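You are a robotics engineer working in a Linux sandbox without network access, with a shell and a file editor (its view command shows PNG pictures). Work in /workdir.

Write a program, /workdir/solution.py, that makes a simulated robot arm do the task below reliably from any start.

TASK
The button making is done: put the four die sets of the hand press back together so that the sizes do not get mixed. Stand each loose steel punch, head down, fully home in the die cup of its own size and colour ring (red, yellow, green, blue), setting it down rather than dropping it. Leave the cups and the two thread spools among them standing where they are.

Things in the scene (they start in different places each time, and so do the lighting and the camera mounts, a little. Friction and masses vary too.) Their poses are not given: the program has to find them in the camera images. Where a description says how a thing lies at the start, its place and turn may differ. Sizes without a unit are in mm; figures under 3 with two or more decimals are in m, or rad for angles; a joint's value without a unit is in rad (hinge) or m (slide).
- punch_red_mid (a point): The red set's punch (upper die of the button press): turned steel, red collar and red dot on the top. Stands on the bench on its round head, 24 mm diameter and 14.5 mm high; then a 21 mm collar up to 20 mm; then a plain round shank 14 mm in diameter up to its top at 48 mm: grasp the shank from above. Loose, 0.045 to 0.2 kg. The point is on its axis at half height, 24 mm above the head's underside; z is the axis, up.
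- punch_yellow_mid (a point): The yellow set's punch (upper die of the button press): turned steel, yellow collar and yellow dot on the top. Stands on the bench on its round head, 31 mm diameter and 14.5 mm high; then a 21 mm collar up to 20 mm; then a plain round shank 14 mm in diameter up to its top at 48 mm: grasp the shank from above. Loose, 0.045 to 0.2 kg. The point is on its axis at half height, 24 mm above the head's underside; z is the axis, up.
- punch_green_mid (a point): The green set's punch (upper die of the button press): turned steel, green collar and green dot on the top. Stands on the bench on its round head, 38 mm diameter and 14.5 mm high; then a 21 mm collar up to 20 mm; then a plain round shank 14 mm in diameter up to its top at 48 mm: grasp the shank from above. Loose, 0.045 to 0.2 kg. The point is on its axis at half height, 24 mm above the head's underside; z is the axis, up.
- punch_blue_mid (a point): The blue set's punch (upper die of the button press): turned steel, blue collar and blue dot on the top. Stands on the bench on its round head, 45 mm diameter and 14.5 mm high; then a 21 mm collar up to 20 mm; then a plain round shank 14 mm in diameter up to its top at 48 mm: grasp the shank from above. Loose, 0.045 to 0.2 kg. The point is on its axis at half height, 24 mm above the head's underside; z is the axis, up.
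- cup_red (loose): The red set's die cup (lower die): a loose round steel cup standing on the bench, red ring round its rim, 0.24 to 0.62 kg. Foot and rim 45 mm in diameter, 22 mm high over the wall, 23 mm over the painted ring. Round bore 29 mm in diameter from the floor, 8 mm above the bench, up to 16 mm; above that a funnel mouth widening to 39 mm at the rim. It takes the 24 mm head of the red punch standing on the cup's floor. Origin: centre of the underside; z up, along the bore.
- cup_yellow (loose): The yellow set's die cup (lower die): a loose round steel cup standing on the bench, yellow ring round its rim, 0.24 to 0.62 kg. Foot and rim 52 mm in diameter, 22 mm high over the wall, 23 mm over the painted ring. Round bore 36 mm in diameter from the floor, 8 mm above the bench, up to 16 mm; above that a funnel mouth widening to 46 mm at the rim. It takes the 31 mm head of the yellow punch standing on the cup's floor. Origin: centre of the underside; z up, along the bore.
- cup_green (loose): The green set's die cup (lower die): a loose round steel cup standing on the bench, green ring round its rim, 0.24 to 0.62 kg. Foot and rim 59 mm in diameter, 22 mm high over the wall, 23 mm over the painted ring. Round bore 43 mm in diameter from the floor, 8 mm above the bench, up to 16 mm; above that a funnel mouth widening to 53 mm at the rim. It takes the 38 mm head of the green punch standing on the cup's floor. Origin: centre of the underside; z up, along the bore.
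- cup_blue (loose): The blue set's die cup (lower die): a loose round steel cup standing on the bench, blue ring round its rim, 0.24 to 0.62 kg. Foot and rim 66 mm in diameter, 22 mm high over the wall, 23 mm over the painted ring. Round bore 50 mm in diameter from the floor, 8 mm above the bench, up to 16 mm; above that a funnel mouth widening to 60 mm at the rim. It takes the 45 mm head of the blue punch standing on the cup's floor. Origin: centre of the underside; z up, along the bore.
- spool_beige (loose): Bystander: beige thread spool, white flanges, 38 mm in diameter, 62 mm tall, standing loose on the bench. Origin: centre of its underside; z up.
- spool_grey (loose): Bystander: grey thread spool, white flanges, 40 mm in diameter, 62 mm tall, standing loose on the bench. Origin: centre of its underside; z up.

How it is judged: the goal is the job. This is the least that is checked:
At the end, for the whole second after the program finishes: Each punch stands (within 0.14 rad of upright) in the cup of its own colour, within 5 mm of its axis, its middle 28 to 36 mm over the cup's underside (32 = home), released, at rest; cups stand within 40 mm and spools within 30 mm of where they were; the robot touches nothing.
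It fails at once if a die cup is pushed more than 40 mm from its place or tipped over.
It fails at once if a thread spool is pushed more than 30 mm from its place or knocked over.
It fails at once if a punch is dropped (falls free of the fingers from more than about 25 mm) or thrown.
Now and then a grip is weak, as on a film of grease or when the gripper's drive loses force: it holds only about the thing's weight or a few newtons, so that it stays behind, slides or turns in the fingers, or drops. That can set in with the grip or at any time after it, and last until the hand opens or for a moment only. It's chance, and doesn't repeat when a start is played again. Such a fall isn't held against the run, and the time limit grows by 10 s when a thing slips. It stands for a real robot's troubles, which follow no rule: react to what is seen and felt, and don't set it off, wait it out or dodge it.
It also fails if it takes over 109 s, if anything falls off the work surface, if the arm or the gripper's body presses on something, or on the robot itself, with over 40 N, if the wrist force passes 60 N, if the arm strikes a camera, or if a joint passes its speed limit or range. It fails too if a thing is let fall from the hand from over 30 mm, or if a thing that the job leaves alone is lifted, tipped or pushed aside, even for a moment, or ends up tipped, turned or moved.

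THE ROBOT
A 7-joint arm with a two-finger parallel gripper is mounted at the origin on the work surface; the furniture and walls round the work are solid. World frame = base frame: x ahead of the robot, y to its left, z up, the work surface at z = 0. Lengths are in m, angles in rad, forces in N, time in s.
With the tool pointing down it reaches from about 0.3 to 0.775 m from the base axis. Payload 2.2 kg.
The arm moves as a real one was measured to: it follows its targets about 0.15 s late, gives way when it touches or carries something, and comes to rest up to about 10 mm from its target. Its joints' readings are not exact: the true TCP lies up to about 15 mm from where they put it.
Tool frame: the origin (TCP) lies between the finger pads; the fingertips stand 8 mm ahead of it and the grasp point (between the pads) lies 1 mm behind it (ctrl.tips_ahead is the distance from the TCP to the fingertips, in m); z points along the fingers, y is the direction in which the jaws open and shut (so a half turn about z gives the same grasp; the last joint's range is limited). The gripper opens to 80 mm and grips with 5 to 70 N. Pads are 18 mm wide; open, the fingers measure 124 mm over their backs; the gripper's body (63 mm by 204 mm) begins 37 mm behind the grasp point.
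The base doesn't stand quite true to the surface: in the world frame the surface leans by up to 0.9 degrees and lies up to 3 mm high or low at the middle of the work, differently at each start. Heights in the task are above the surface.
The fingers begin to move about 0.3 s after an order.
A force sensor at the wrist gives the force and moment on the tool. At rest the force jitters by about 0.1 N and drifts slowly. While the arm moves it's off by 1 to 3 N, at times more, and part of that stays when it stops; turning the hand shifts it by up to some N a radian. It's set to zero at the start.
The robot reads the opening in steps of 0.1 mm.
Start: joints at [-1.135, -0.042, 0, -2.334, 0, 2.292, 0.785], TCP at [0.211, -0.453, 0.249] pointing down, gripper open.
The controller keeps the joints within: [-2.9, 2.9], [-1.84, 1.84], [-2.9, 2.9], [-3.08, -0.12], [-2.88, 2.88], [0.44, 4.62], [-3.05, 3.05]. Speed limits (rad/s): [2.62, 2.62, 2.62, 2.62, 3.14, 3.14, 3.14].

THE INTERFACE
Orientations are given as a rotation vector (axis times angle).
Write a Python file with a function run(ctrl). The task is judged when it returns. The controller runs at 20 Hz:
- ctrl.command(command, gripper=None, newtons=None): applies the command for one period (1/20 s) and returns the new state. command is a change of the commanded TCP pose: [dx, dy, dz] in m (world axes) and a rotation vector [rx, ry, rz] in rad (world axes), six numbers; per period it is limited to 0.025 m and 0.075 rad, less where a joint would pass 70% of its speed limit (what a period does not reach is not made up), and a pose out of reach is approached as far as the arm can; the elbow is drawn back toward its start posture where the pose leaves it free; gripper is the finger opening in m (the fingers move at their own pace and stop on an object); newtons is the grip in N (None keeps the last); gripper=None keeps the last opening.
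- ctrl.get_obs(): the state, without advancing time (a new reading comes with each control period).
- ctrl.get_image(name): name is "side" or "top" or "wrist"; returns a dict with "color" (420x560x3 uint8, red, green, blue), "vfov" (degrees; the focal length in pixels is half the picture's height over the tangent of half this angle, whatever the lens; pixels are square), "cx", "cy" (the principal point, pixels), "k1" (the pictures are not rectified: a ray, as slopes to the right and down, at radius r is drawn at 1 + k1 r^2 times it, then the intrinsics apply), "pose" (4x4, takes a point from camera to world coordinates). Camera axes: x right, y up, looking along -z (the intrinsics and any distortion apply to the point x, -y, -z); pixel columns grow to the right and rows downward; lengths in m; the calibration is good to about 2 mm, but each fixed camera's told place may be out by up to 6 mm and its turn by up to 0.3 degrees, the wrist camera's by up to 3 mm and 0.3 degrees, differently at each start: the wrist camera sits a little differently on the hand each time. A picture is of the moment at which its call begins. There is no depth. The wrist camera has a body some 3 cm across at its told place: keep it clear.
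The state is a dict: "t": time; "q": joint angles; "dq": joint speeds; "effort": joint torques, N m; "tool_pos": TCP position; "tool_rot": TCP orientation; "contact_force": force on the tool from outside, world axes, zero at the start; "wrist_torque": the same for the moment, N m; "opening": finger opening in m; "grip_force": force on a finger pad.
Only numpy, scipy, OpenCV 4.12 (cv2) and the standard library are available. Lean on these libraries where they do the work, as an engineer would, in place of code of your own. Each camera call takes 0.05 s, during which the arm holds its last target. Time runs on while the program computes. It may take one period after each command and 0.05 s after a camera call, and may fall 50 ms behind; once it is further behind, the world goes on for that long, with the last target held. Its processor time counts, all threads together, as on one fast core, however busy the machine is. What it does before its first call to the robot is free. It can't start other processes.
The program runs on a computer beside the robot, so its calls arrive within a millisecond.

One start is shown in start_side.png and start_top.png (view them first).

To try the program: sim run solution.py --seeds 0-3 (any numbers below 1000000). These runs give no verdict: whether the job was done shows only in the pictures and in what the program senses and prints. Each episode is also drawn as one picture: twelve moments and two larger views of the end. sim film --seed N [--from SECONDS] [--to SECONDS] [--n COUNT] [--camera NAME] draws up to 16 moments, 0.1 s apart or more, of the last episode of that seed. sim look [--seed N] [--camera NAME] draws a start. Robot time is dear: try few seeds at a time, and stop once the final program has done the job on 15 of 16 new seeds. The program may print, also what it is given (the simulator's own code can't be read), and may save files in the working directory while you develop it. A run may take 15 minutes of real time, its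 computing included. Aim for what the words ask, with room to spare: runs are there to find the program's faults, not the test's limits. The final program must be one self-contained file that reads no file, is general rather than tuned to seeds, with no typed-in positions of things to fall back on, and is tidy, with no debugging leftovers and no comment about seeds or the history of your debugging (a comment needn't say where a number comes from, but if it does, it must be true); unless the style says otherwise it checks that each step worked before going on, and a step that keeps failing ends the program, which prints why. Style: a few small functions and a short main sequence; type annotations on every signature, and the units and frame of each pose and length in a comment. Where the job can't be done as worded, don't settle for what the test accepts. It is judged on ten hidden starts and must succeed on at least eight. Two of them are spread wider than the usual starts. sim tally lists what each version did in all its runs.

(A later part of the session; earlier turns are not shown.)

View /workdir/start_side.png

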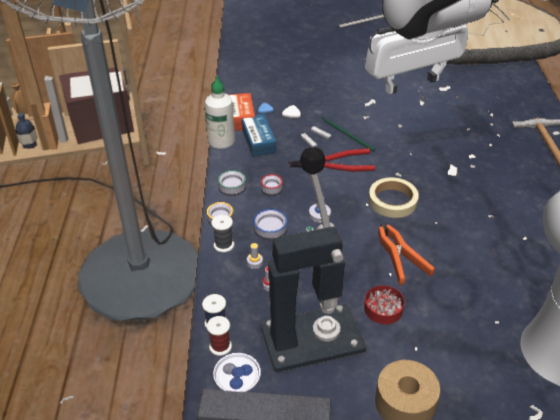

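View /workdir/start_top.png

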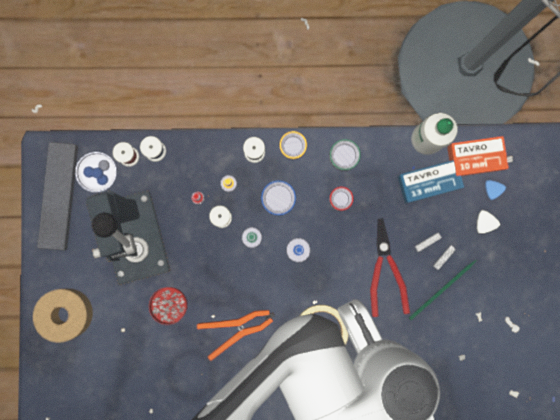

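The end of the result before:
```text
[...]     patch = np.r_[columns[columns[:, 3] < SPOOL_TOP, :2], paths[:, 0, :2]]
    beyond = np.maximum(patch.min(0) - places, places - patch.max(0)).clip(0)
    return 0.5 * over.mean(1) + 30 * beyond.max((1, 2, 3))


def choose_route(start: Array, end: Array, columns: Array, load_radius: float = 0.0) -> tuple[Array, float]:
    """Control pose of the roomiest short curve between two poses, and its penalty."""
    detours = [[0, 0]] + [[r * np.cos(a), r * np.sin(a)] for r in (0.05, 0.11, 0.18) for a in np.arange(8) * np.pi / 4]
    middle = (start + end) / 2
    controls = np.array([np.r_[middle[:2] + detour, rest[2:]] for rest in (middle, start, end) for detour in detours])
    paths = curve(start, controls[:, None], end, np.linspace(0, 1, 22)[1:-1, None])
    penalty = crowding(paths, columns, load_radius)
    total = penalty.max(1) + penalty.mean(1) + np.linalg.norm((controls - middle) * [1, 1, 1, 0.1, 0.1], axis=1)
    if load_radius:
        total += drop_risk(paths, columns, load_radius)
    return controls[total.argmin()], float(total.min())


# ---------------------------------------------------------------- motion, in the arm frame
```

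```bash
cd /workdir && md5sum solution.py && sim run solution.py --seeds 400-407 2>&1 | tee final1.txt
```

```text
00142ba514278d861bdeb9821cecba17  solution.py
seed 400: ran (56.27 s, 0.42 s of it while the program computed)
  peaks (forces smoothed over 0.04 s; joint_speed as a share of its limit): {'wrist_N': 5.45, 'joint_speed': 0.38}
  printed:
    yellow: home at 15 s, 0.8 mm off the axis, -1.1 mm high, tilted 0.02 rad
    red: home at 30 s, 2.0 mm off the axis, -2.6 mm high, tilted 0.02 rad
    blue: home at 43 s, 0.3 mm off the axis, -1.5 mm high, tilted 0.02 rad
    green: home at 55 s, 0.6 mm off the axis, -2.1 mm high, tilted 0.02 rad
    all four punches are home
seed 401: ran (58.36 s, 0.41 s of it while the program computed)
  peaks (forces smoothed over 0.04 s; joint_speed as a share of its limit): {'wrist_N': 5.86, 'joint_speed': 0.4}
  printed:
    yellow: home at 16 s, 0.5 mm off the axis, -2.2 mm high, tilted 0.01 rad
    green: home at 30 s, 0.7 mm off the axis, -1.5 mm high, tilted 0.01 rad
    red: home at 43 s, 2.1 mm off the axis, -2.5 mm high, tilted 0.01 rad
    blue: home at 57 s, 1.3 mm off the axis, -2.3 mm high, tilted 0.02 rad
    all four punches are home
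seed 402: ran (56.08 s, 0.42 s of it while the program computed)
  peaks (forces smoothed over 0.04 s; joint_speed as a share of its limit): {'wrist_N': 7.5, 'joint_speed': 0.41}
  printed:
    red: home at 14 s, 0.9 mm off the axis, -1.1 mm high, tilted 0.03 rad
    green: home at 29 s, 0.1 mm off the axis, -2.3 mm high, tilted 0.03 rad
    blue: home at 41 s, 1.5 mm off the axis, -2.2 mm high, tilted 0.03 rad
    yellow: home at 55 s, 2.9 mm off the axis, -4.1 mm high, tilted 0.02 rad
    all four punches are home
seed 403: ran (57.12 s, 0.42 s of it while the program computed)
  peaks (forces smoothed over 0.04 s; joint_speed as a share of its limit): {'wrist_N': 6.96, 'joint_speed': 0.41}
  printed:
    red: home at 16 s, 0.4 mm off the axis, -2.2 mm high, tilted 0.02 rad
    blue: home at 29 s, 0.7 mm off the axis, -0.8 mm high, tilted 0.03 rad
    green: home at 43 s, 0.9 mm off the axis, -1.3 mm high, tilted 0.02 rad
    yellow: home at 56 s, 1.6 mm off the axis, -2.6 mm high, tilted 0.02 rad
    all four punches are home
seed 404: ran (54.31 s, 0.41 s of it while the program computed)
  peaks (forces smoothed over 0.04 s; joint_speed as a share of its limit): {'wrist_N': 5.86, 'joint_speed': 0.25}
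  printed:
    red: home at 16 s, 1.0 mm off the axis, -1.6 mm high, tilted 0.03 rad
    yellow: home at 28 s, 1.7 mm off the axis, -1.8 mm high, tilted 0.03 rad
    green: home at 39 s, 0.7 mm off the axis, -1.4 mm high, tilted 0.03 rad
    blue: home at 53 s, 0.2 mm off the axis, -1.3 mm high, tilted 0.02 rad
    all four punches are home
seed 405: ran (56.1 s, 0.4 s of it while the program computed)
  peaks (forces smoothed over 0.04 s; joint_speed as a share of its limit): {'wrist_N': 5.61, 'joint_speed': 0.39}
  printed:
    yellow: home at 14 s, 1.0 mm off the axis, -0.8 mm high, tilted 0.02 rad
    blue: home at 30 s, 1.2 mm off the axis, -1.4 mm high, tilted 0.03 rad
    red: home at 42 s, 2.3 mm off the axis, -2.7 mm high, tilted 0.03 rad
    green: home at 55 s, 0.9 mm off the axis, -1.9 mm high, tilted 0.03 rad
    all four punches are home
seed 406: ran (59.16 s, 0.41 s of it while the program computed)
  peaks (forces smoothed over 0.04 s; joint_speed as a share of its limit): {'wrist_N': 4.69, 'joint_speed': 0.36}
  printed:
    yellow: home at 14 s, 1.0 mm off the axis, -1.5 mm high, tilted 0.02 rad
    red: home at 30 s, 0.6 mm off the axis, -2.5 mm high, tilted 0.02 rad
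    blue: home at 43 s, 1.0 mm off the axis, -1.2 mm high, tilted 0.02 rad
    green: home at 58 s, 0.6 mm off the axis, -1.7 mm high, tilted 0.02 rad
    all four punches are home
seed 407: ran (70.09 s, 0.39 s of it while the program computed)
  peaks (forces smoothed over 0.04 s; joint_speed as a share of its limit): {'wrist_N': 5.36, 'joint_speed': 0.39}
  printed:
    blue: home at 17 s, 1.5 mm off the axis, -1.3 mm high, tilted 0.03 rad
    red: the punch slipped out of the fingers (at 22.8 s)
    red: the punch slipped out of the fingers (at 29.5 s)
    red: home at 43 s, 0.8 mm off the axis, -2.1 mm high, tilted 0.03 rad
    green: home at 56 s, 1.1 mm off the axis, -1.2 mm high, tilted 0.03 rad
    yellow: home at 69 s, 0.6 mm off the axis, -2.9 mm high, tilted 0.03 rad
    all four punches are home
seed 400 drawn, picture: /workdir/pics/film_47_400.png
seed 401 drawn, picture: /workdir/pics/film_47_401.png
seed 402 drawn, picture: /workdir/pics/film_47_402.png
seed 403 drawn, picture: /workdir/pics/film_47_403.png
seed 404 drawn, picture: /workdir/pics/film_47_404.png
seed 405 drawn, picture: /workdir/pics/film_47_405.png
seed 406 drawn, picture: /workdir/pics/film_47_406.png
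seed 407 drawn, picture: /workdir/pics/film_47_407.png
8 run
```

```bash
cd /workdir && sim run solution.py --seeds 408-415 2>&1 | tee final2.txt
```

View /workdir/pics/film_47_407.png

```text
seed 408: ran (62.1 s, 0.45 s of it while the program computed)
  peaks (forces smoothed over 0.04 s; joint_speed as a share of its limit): {'wrist_N': 5.37, 'joint_speed': 0.41}
  printed:
    blue: the punch slipped out of the fingers (at 7.7 s)
    blue: home at 21 s, 1.1 mm off the axis, -1.4 mm high, tilted 0.01 rad
    green: home at 33 s, 0.7 mm off the axis, -1.5 mm high, tilted 0.01 rad
    yellow: home at 48 s, 1.1 mm off the axis, -3.1 mm high, tilted 0.01 rad
    red: home at 61 s, 0.7 mm off the axis, -3.3 mm high, tilted 0.01 rad
    all four punches are home
seed 409: ran (59.13 s, 0.43 s of it while the program computed)
  peaks (forces smoothed over 0.04 s; joint_speed as a share of its limit): {'wrist_N': 5.97, 'joint_speed': 0.36}
  printed:
    blue: home at 18 s, 0.6 mm off the axis, -1.5 mm high, tilted 0.03 rad
    yellow: home at 31 s, 1.6 mm off the axis, -2.0 mm high, tilted 0.02 rad
    green: home at 44 s, 0.5 mm off the axis, -2.2 mm high, tilted 0.02 rad
    red: home at 58 s, 1.1 mm off the axis, -3.0 mm high, tilted 0.02 rad
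    all four punches are home
seed 410: ran (58.3 s, 0.4 s of it while the program computed)
  peaks (forces smoothed over 0.04 s; joint_speed as a share of its limit): {'wrist_N': 6.35, 'joint_speed': 0.4}
  printed:
    red: home at 17 s, 0.2 mm off the axis, -2.3 mm high, tilted 0.01 rad
    blue: home at 30 s, 1.3 mm off the axis, -1.1 mm high, tilted 0.02 rad
    yellow: home at 43 s, 0.4 mm off the axis, -2.8 mm high, tilted 0.01 rad
    green: home at 57 s, 1.0 mm off the axis, -1.6 mm high, tilted 0.01 rad
    all four punches are home
seed 411: ran (57.78 s, 0.42 s of it while the program computed)
  peaks (forces smoothed over 0.04 s; joint_speed as a share of its limit): {'wrist_N': 6.71, 'joint_speed': 0.55}
  printed:
    red: home at 14 s, 1.5 mm off the axis, -1.2 mm high, tilted 0.03 rad
    yellow: home at 30 s, 0.8 mm off the axis, -2.6 mm high, tilted 0.03 rad
    green: home at 43 s, 1.2 mm off the axis, -1.7 mm high, tilted 0.03 rad
    blue: home at 56 s, 0.3 mm off the axis, -2.0 mm high, tilted 0.03 rad
    all four punches are home
seed 412: ran (57.72 s, 0.37 s of it while the program computed)
  peaks (forces smoothed over 0.04 s; joint_speed as a share of its limit): {'wrist_N': 6.65, 'joint_speed': 0.4}
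  printed:
    blue: home at 14 s, 0.7 mm off the axis, -0.6 mm high, tilted 0.01 rad
    red: home at 30 s, 0.3 mm off the axis, -2.3 mm high, tilted 0.01 rad
    yellow: home at 42 s, 1.8 mm off the axis, -1.9 mm high, tilted 0.01 rad
    green: home at 56 s, 0.9 mm off the axis, -2.4 mm high, tilted 0.02 rad
    all four punches are home
seed 413: ran (63.54 s, 0.39 s of it while the program computed)
  peaks (forces smoothed over 0.04 s; joint_speed as a share of its limit): {'wrist_N': 5.68, 'joint_speed': 0.38}
  printed:
    green: the punch slipped out of the fingers (at 8.4 s)
    green: home at 22 s, 0.6 mm off the axis, -0.6 mm high, tilted 0.01 rad
    yellow: home at 34 s, 0.4 mm off the axis, -1.6 mm high, tilted 0.02 rad
    blue: home at 47 s, 1.3 mm off the axis, -0.4 mm high, tilted 0.02 rad
    red: home at 62 s, 0.5 mm off the axis, -3.6 mm high, tilted 0.01 rad
    all four punches are home
seed 414: ran (57.92 s, 0.42 s of it while the program computed)
  peaks (forces smoothed over 0.04 s; joint_speed as a share of its limit): {'wrist_N': 6.43, 'joint_speed': 0.37}
  printed:
    yellow: home at 15 s, 1.1 mm off the axis, -1.2 mm high, tilted 0.03 rad
    green: home at 30 s, 1.0 mm off the axis, -1.6 mm high, tilted 0.03 rad
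    red: home at 44 s, 0.4 mm off the axis, -2.5 mm high, tilted 0.02 rad
    blue: home at 57 s, 1.3 mm off the axis, -1.8 mm high, tilted 0.03 rad
    all four punches are home
seed 415: ran (55.44 s, 0.44 s of it while the program computed)
  peaks (forces smoothed over 0.04 s; joint_speed as a share of its limit): {'wrist_N': 7.19, 'joint_speed': 0.45}
  printed:
    red: home at 14 s, 1.2 mm off the axis, -0.8 mm high, tilted 0.02 rad
    blue: home at 26 s, 0.7 mm off the axis, -0.1 mm high, tilted 0.02 rad
    yellow: home at 40 s, 2.2 mm off the axis, -3.4 mm high, tilted 0.02 rad
    green: home at 54 s, 0.6 mm off the axis, -1.8 mm high, tilted 0.02 rad
    all four punches are home
seed 408 drawn, picture: /workdir/pics/film_55_408.png
seed 409 drawn, picture: /workdir/pics/film_55_409.png
seed 410 drawn, picture: /workdir/pics/film_55_410.png
seed 411 drawn, picture: /workdir/pics/film_55_411.png
seed 412 drawn, picture: /workdir/pics/film_55_412.png
seed 413 drawn, picture: /workdir/pics/film_55_413.png
seed 414 drawn, picture: /workdir/pics/film_55_414.png
seed 415 drawn, picture: /workdir/pics/film_55_415.png
8 run
```

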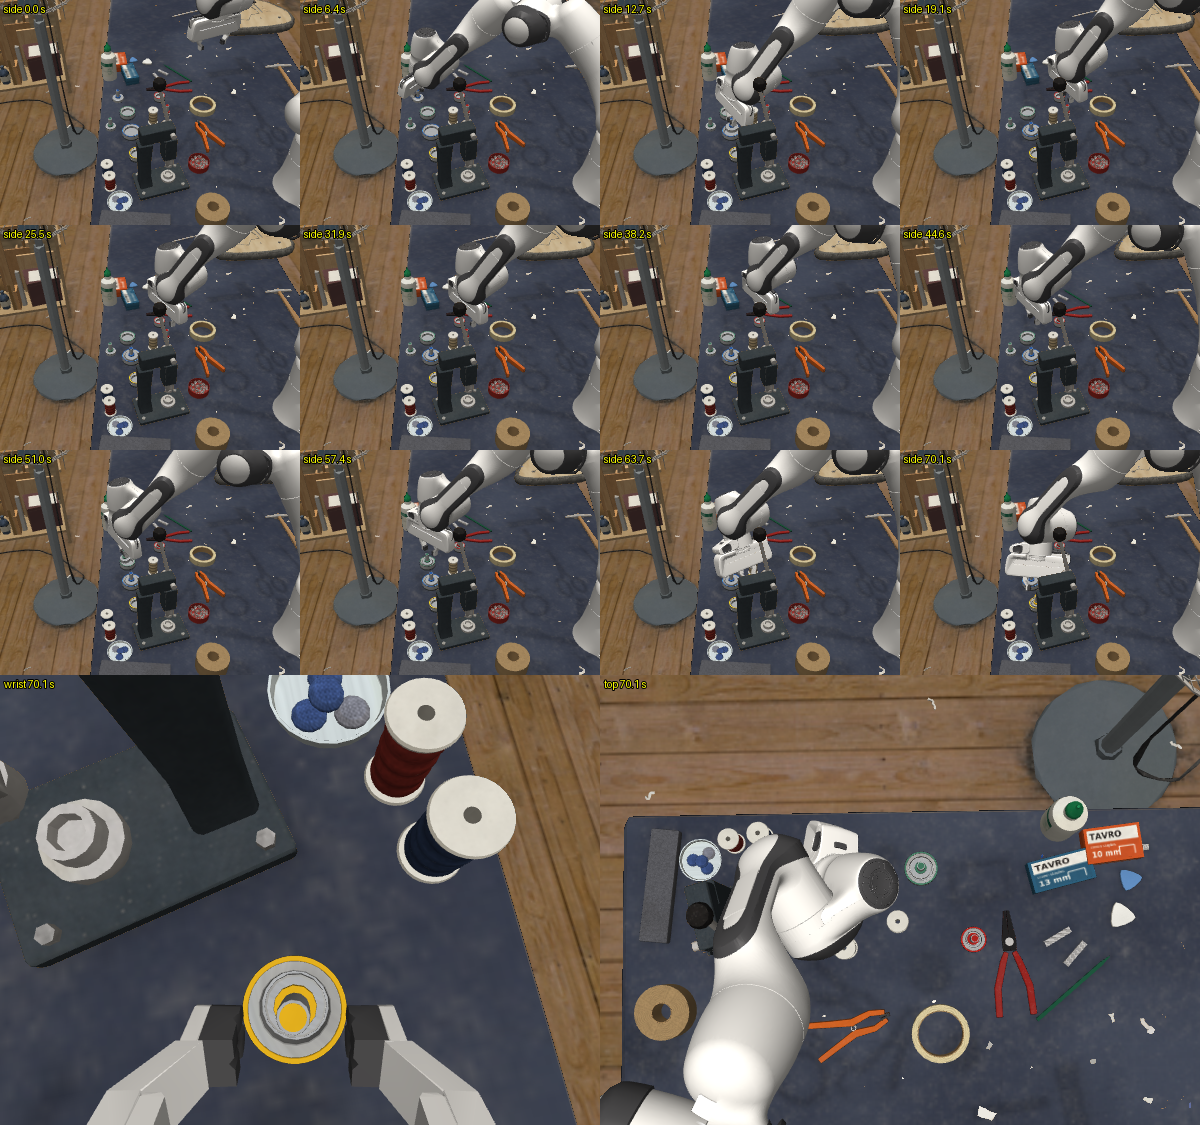

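```bash
cd /workdir && python3 - <<'E'
import cv2,glob,numpy as np
for k,(a,n) in enumerate(((400,47),(408,55))):
    t=[]
    for s in range(a,a+8):
        im=cv2.imread(f'pics/film_{n}_{s}.png')[675:]
        im=np.hstack([im[:,60:540],im[90:390,620:1100].repeat(1,0) if 0 else im[:,620:1100]]);cv2.putText(im,str(s),(5,40),0,1,(0,255,255),2);t.append(im)
    cv2.imwrite(f'e{k}.png',np.vstack([np.hstack(t[i:i+2]) for i in range(0,8,2)]))
E
sim tally; md5sum solution.py; grep -n -i "seed\|debug\|open(" solution.py
```

View /workdir/e0.png

View /workdir/e1.png

```text
version 1, probe0.py: 1 runs, on seeds 1; peak wrist force 0 N, highest fall 0 mm, largest shift of a thing to be left alone 0 mm
version 2, probe1.py: 1 runs, on seeds 1; peak wrist force 5 N, highest fall 0 mm, largest shift of a thing to be left alone 0 mm
version 3, probe0.py: 8 runs, on seeds 1-2,4,18,20,23,25,42; peak wrist force 0 N, highest fall 0 mm, largest shift of a thing to be left alone 0 mm
version 4, dev.py: 1 runs, on seeds 1; peak wrist force 0 N, highest fall 0 mm, largest shift of a thing to be left alone 0 mm
version 5, dev.py: 1 runs, on seeds 1; peak wrist force 10 N, highest fall 0 mm, largest shift of a thing to be left alone 2 mm
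version 6, dev.py: 2 runs, on seeds 1,39; peak wrist force 11 N, highest fall 16 mm, largest shift of a thing to be left alone 2 mm
version 7, dev.py: 3 runs, on seeds 4,20,39; peak wrist force 8 N, highest fall 0 mm, largest shift of a thing to be left alone 1 mm
version 8, dev.py: 8 runs, on seeds 100-107; peak wrist force 7 N, highest fall 0 mm, largest shift of a thing to be left alone 0 mm
version 9, dev_inject.py: 4 runs, on seeds 200-203; peak wrist force 26 N, highest fall 26 mm, largest shift of a thing to be left alone 31 mm
version 10, solution.py: 8 runs, on seeds 300-307; peak wrist force 8 N, highest fall 0 mm, largest shift of a thing to be left alone 3 mm
version 11, dev.py: 2 runs, on seeds 301-302; peak wrist force 8 N, highest fall 0 mm, largest shift of a thing to be left alone 4 mm
version 12, solution.py as it stands: 16 runs, on seeds 400-415; peak wrist force 8 N, highest fall 11 mm, largest shift of a thing to be left alone 0 mm
00142ba514278d861bdeb9821cecba17  solution.py
```

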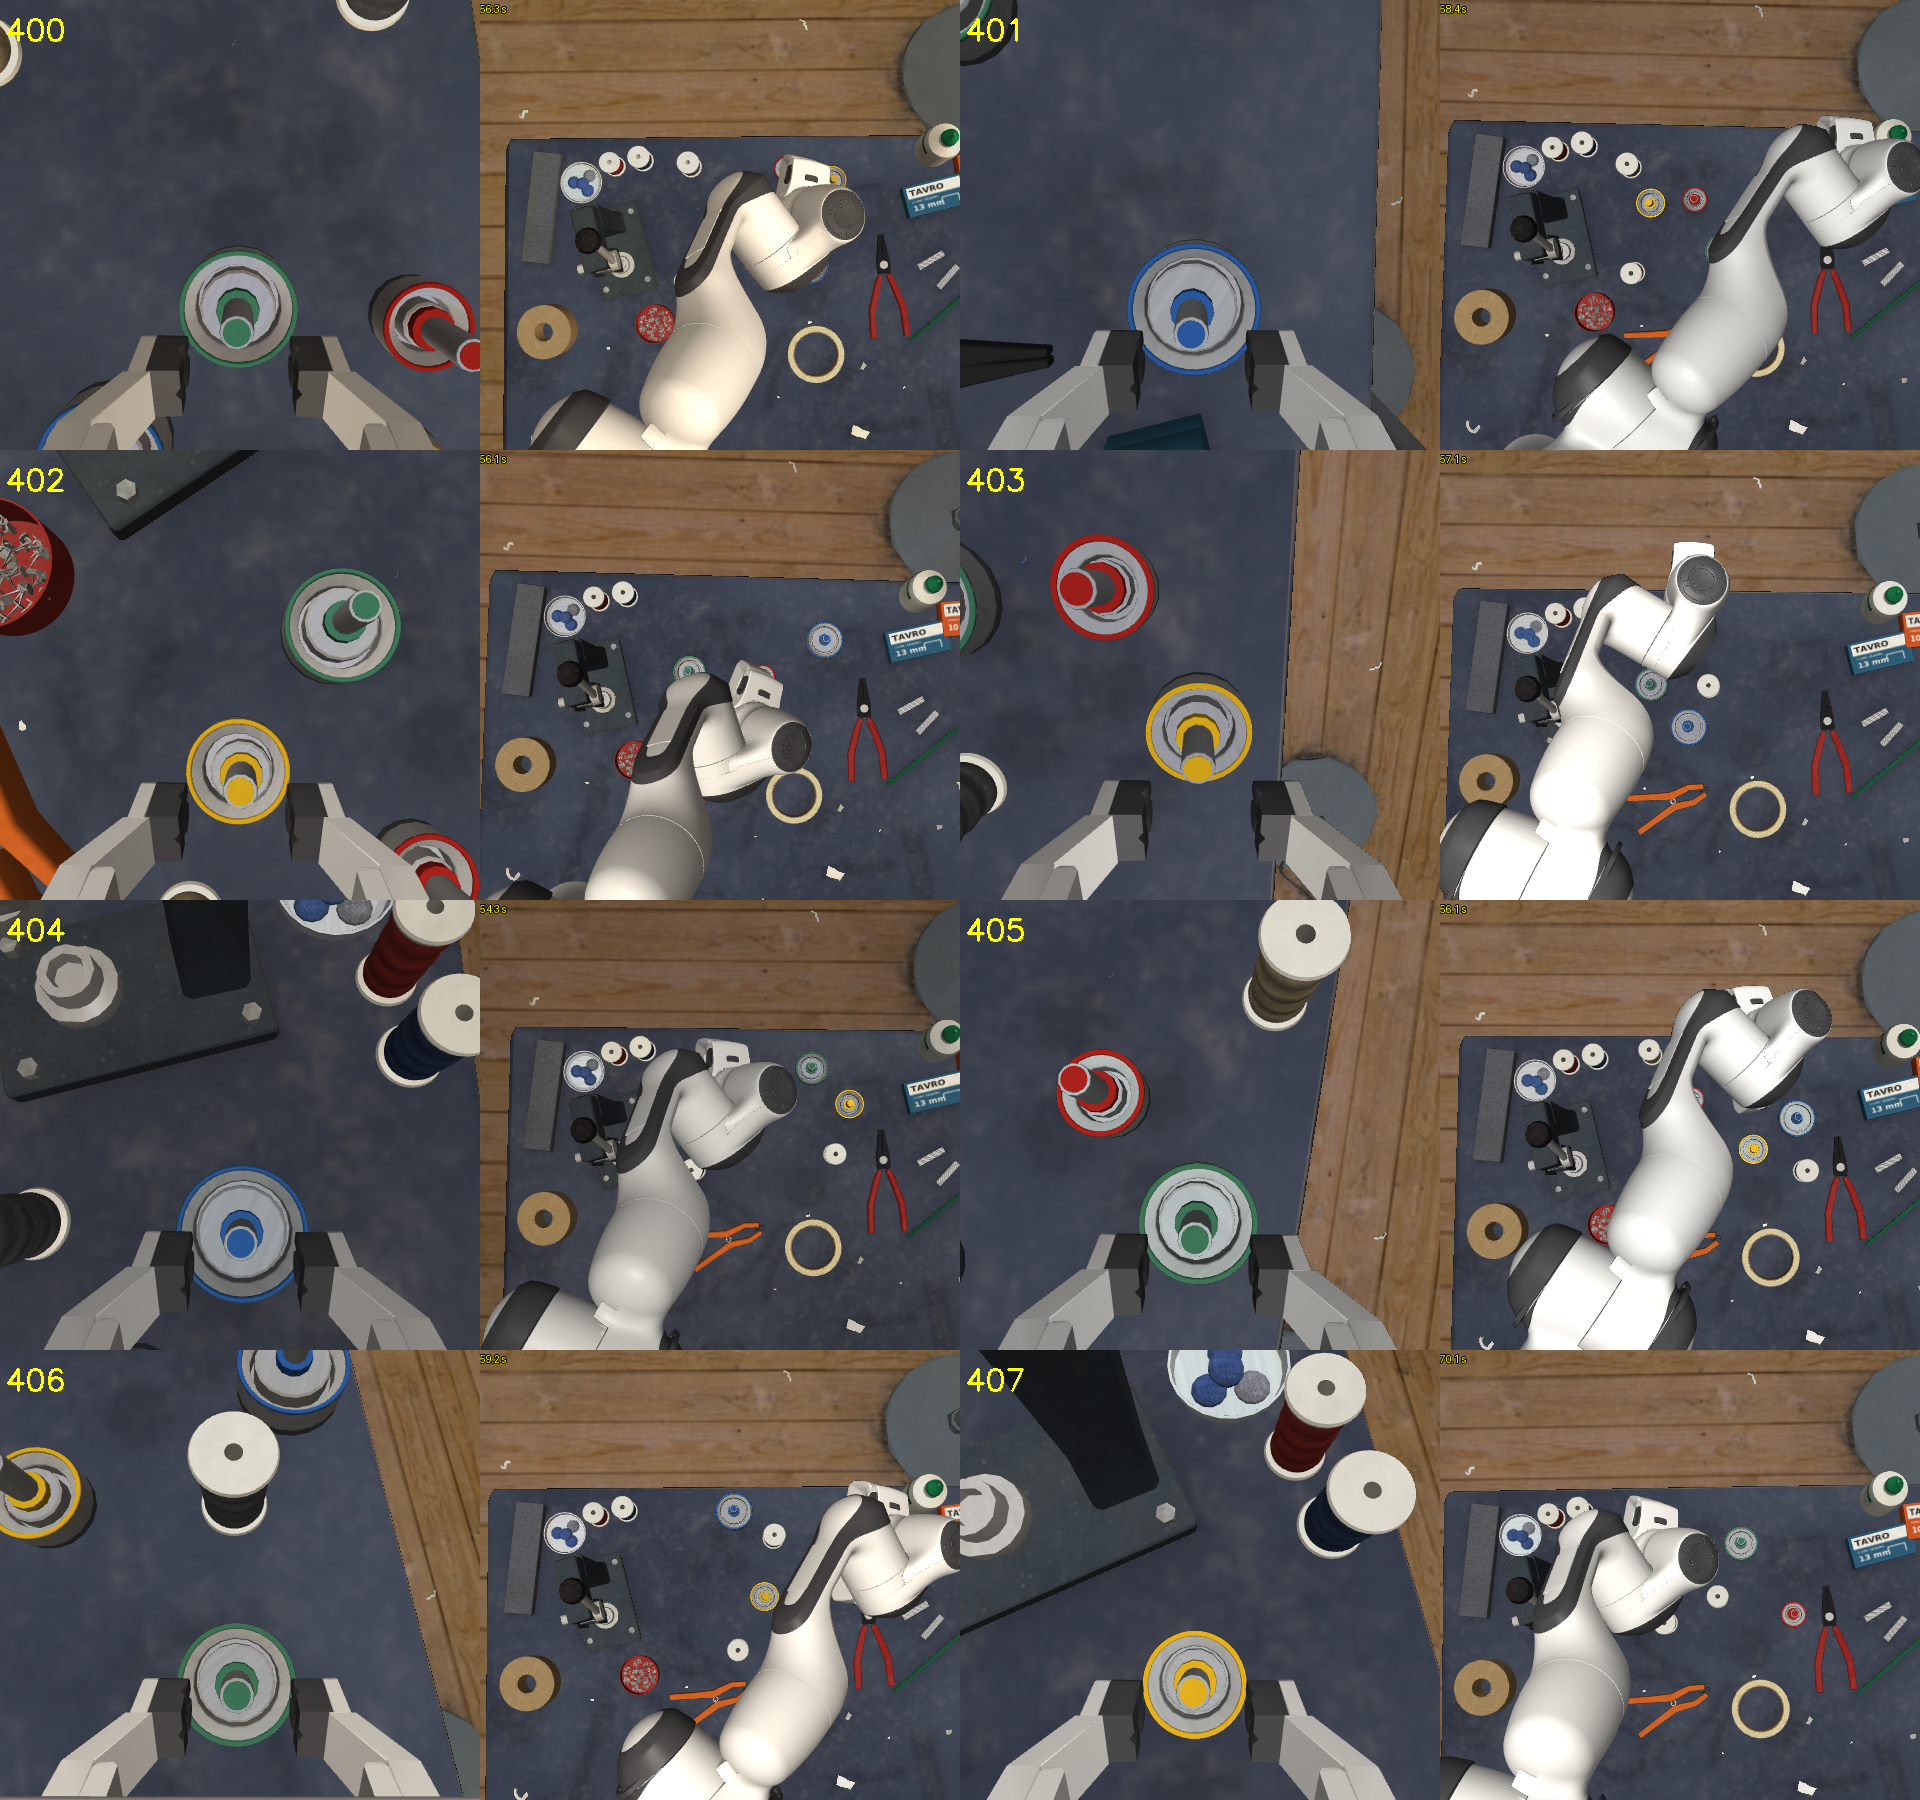

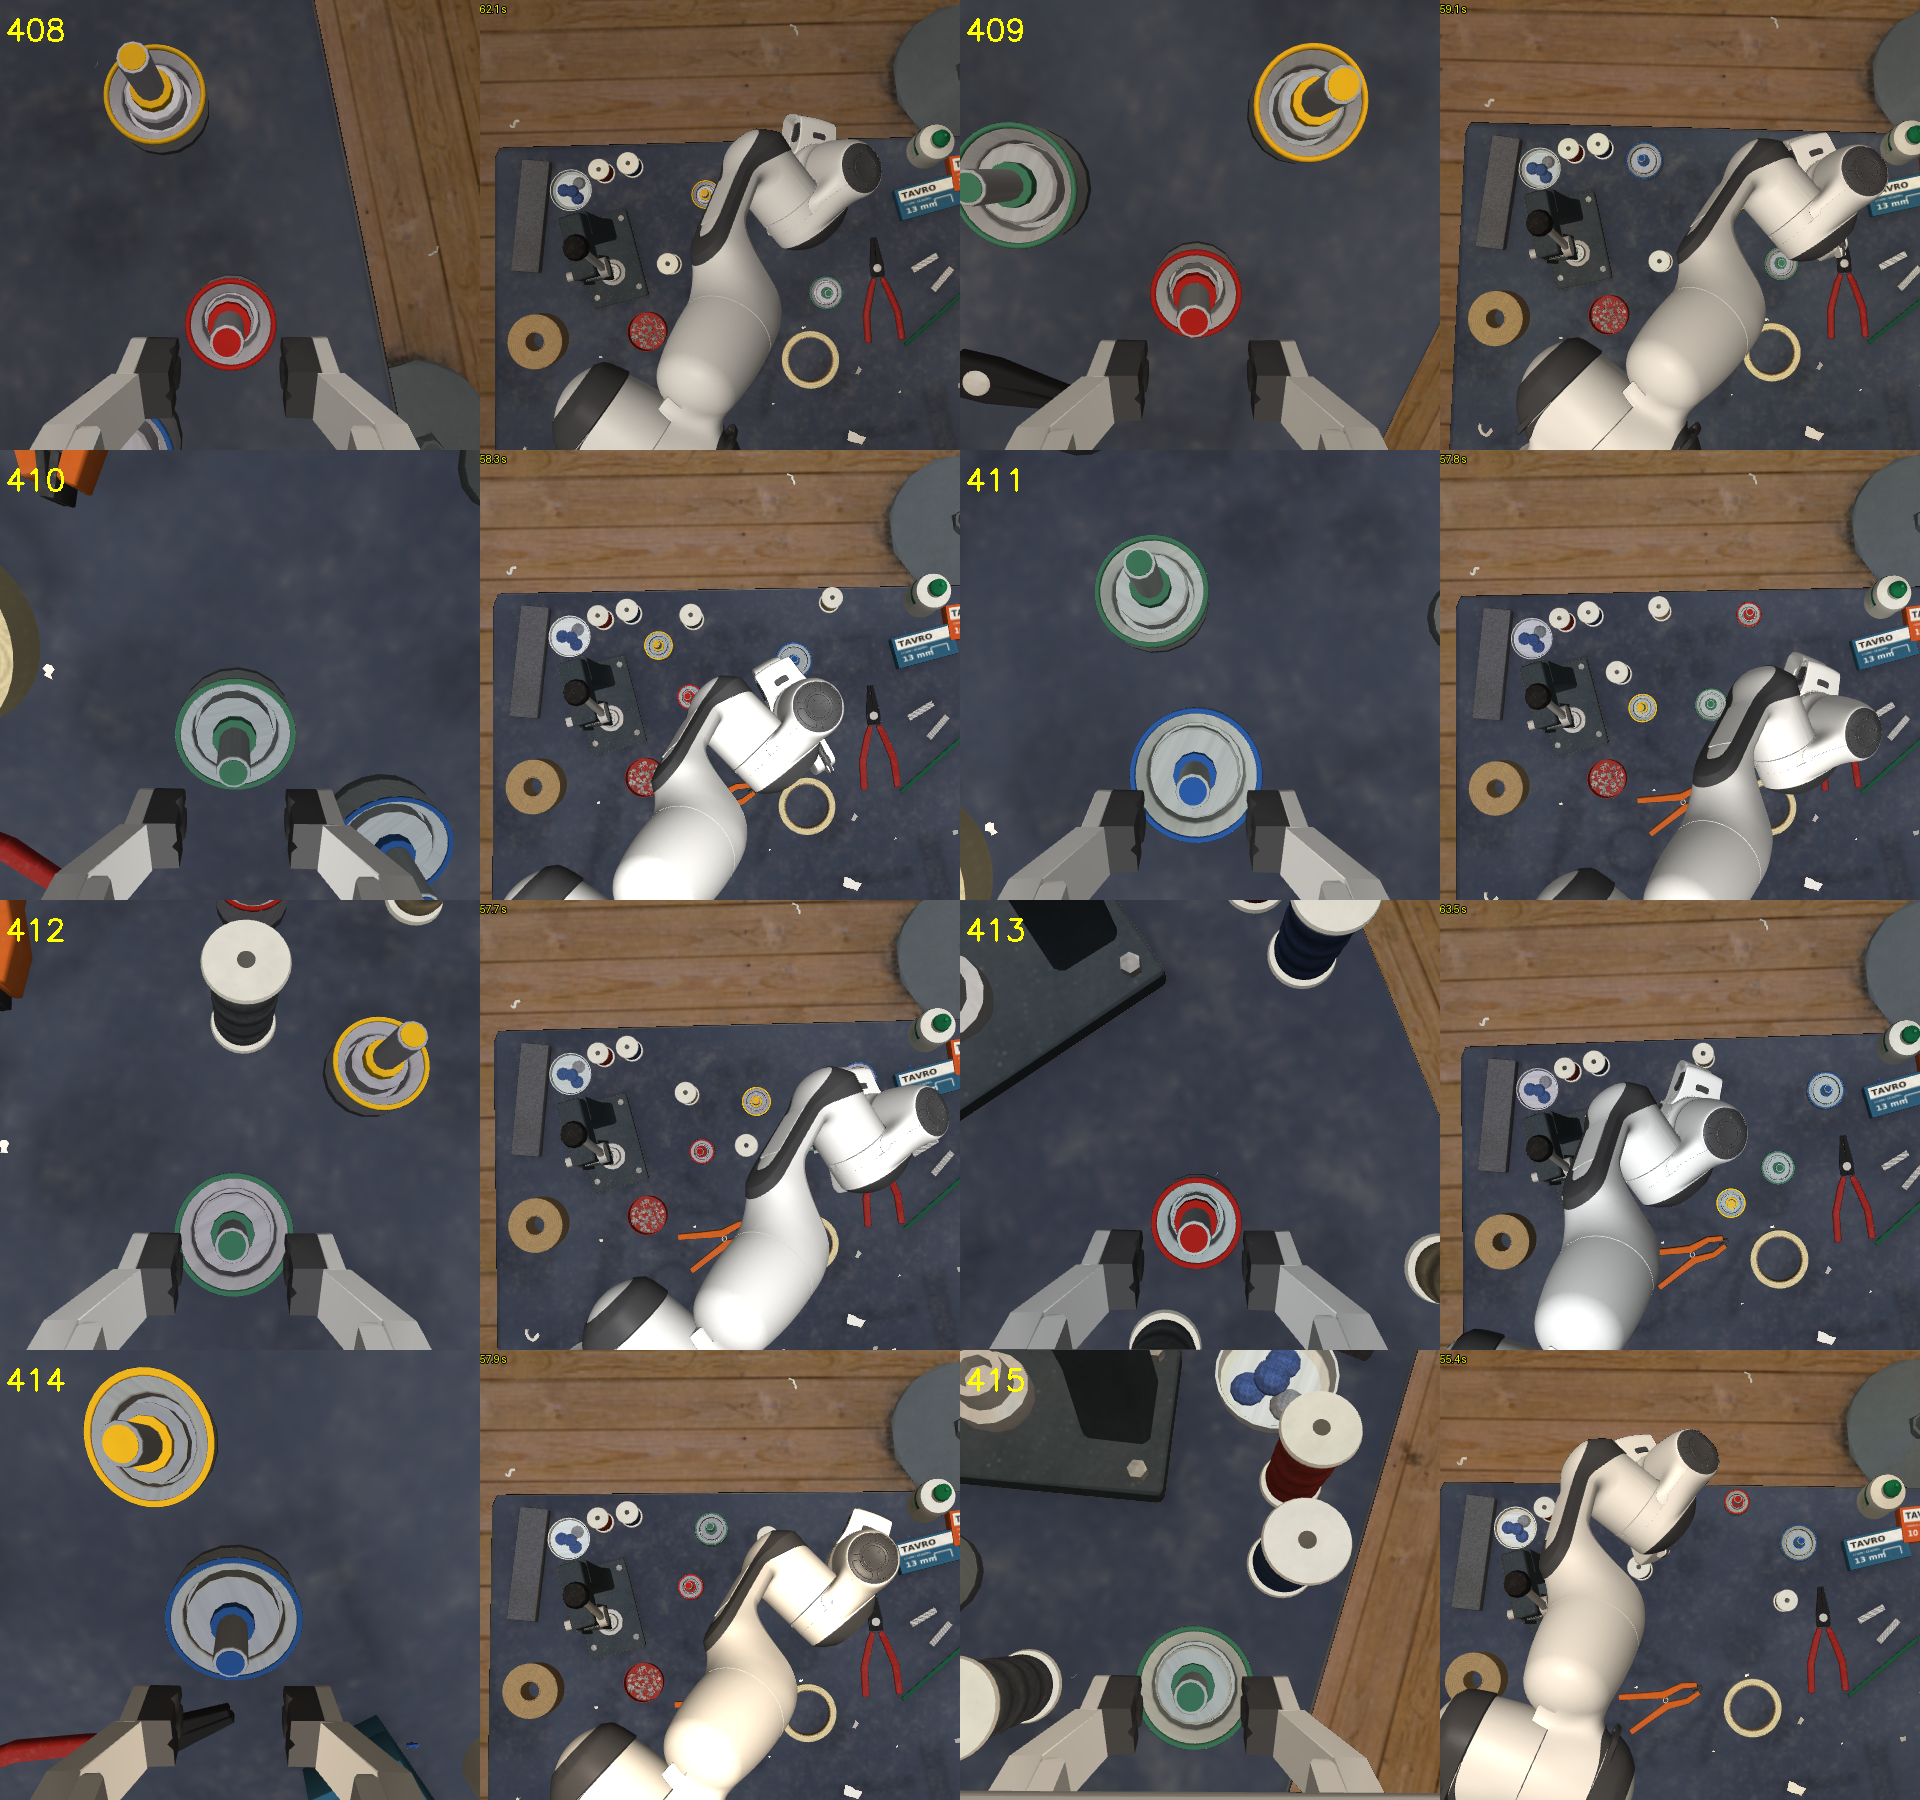

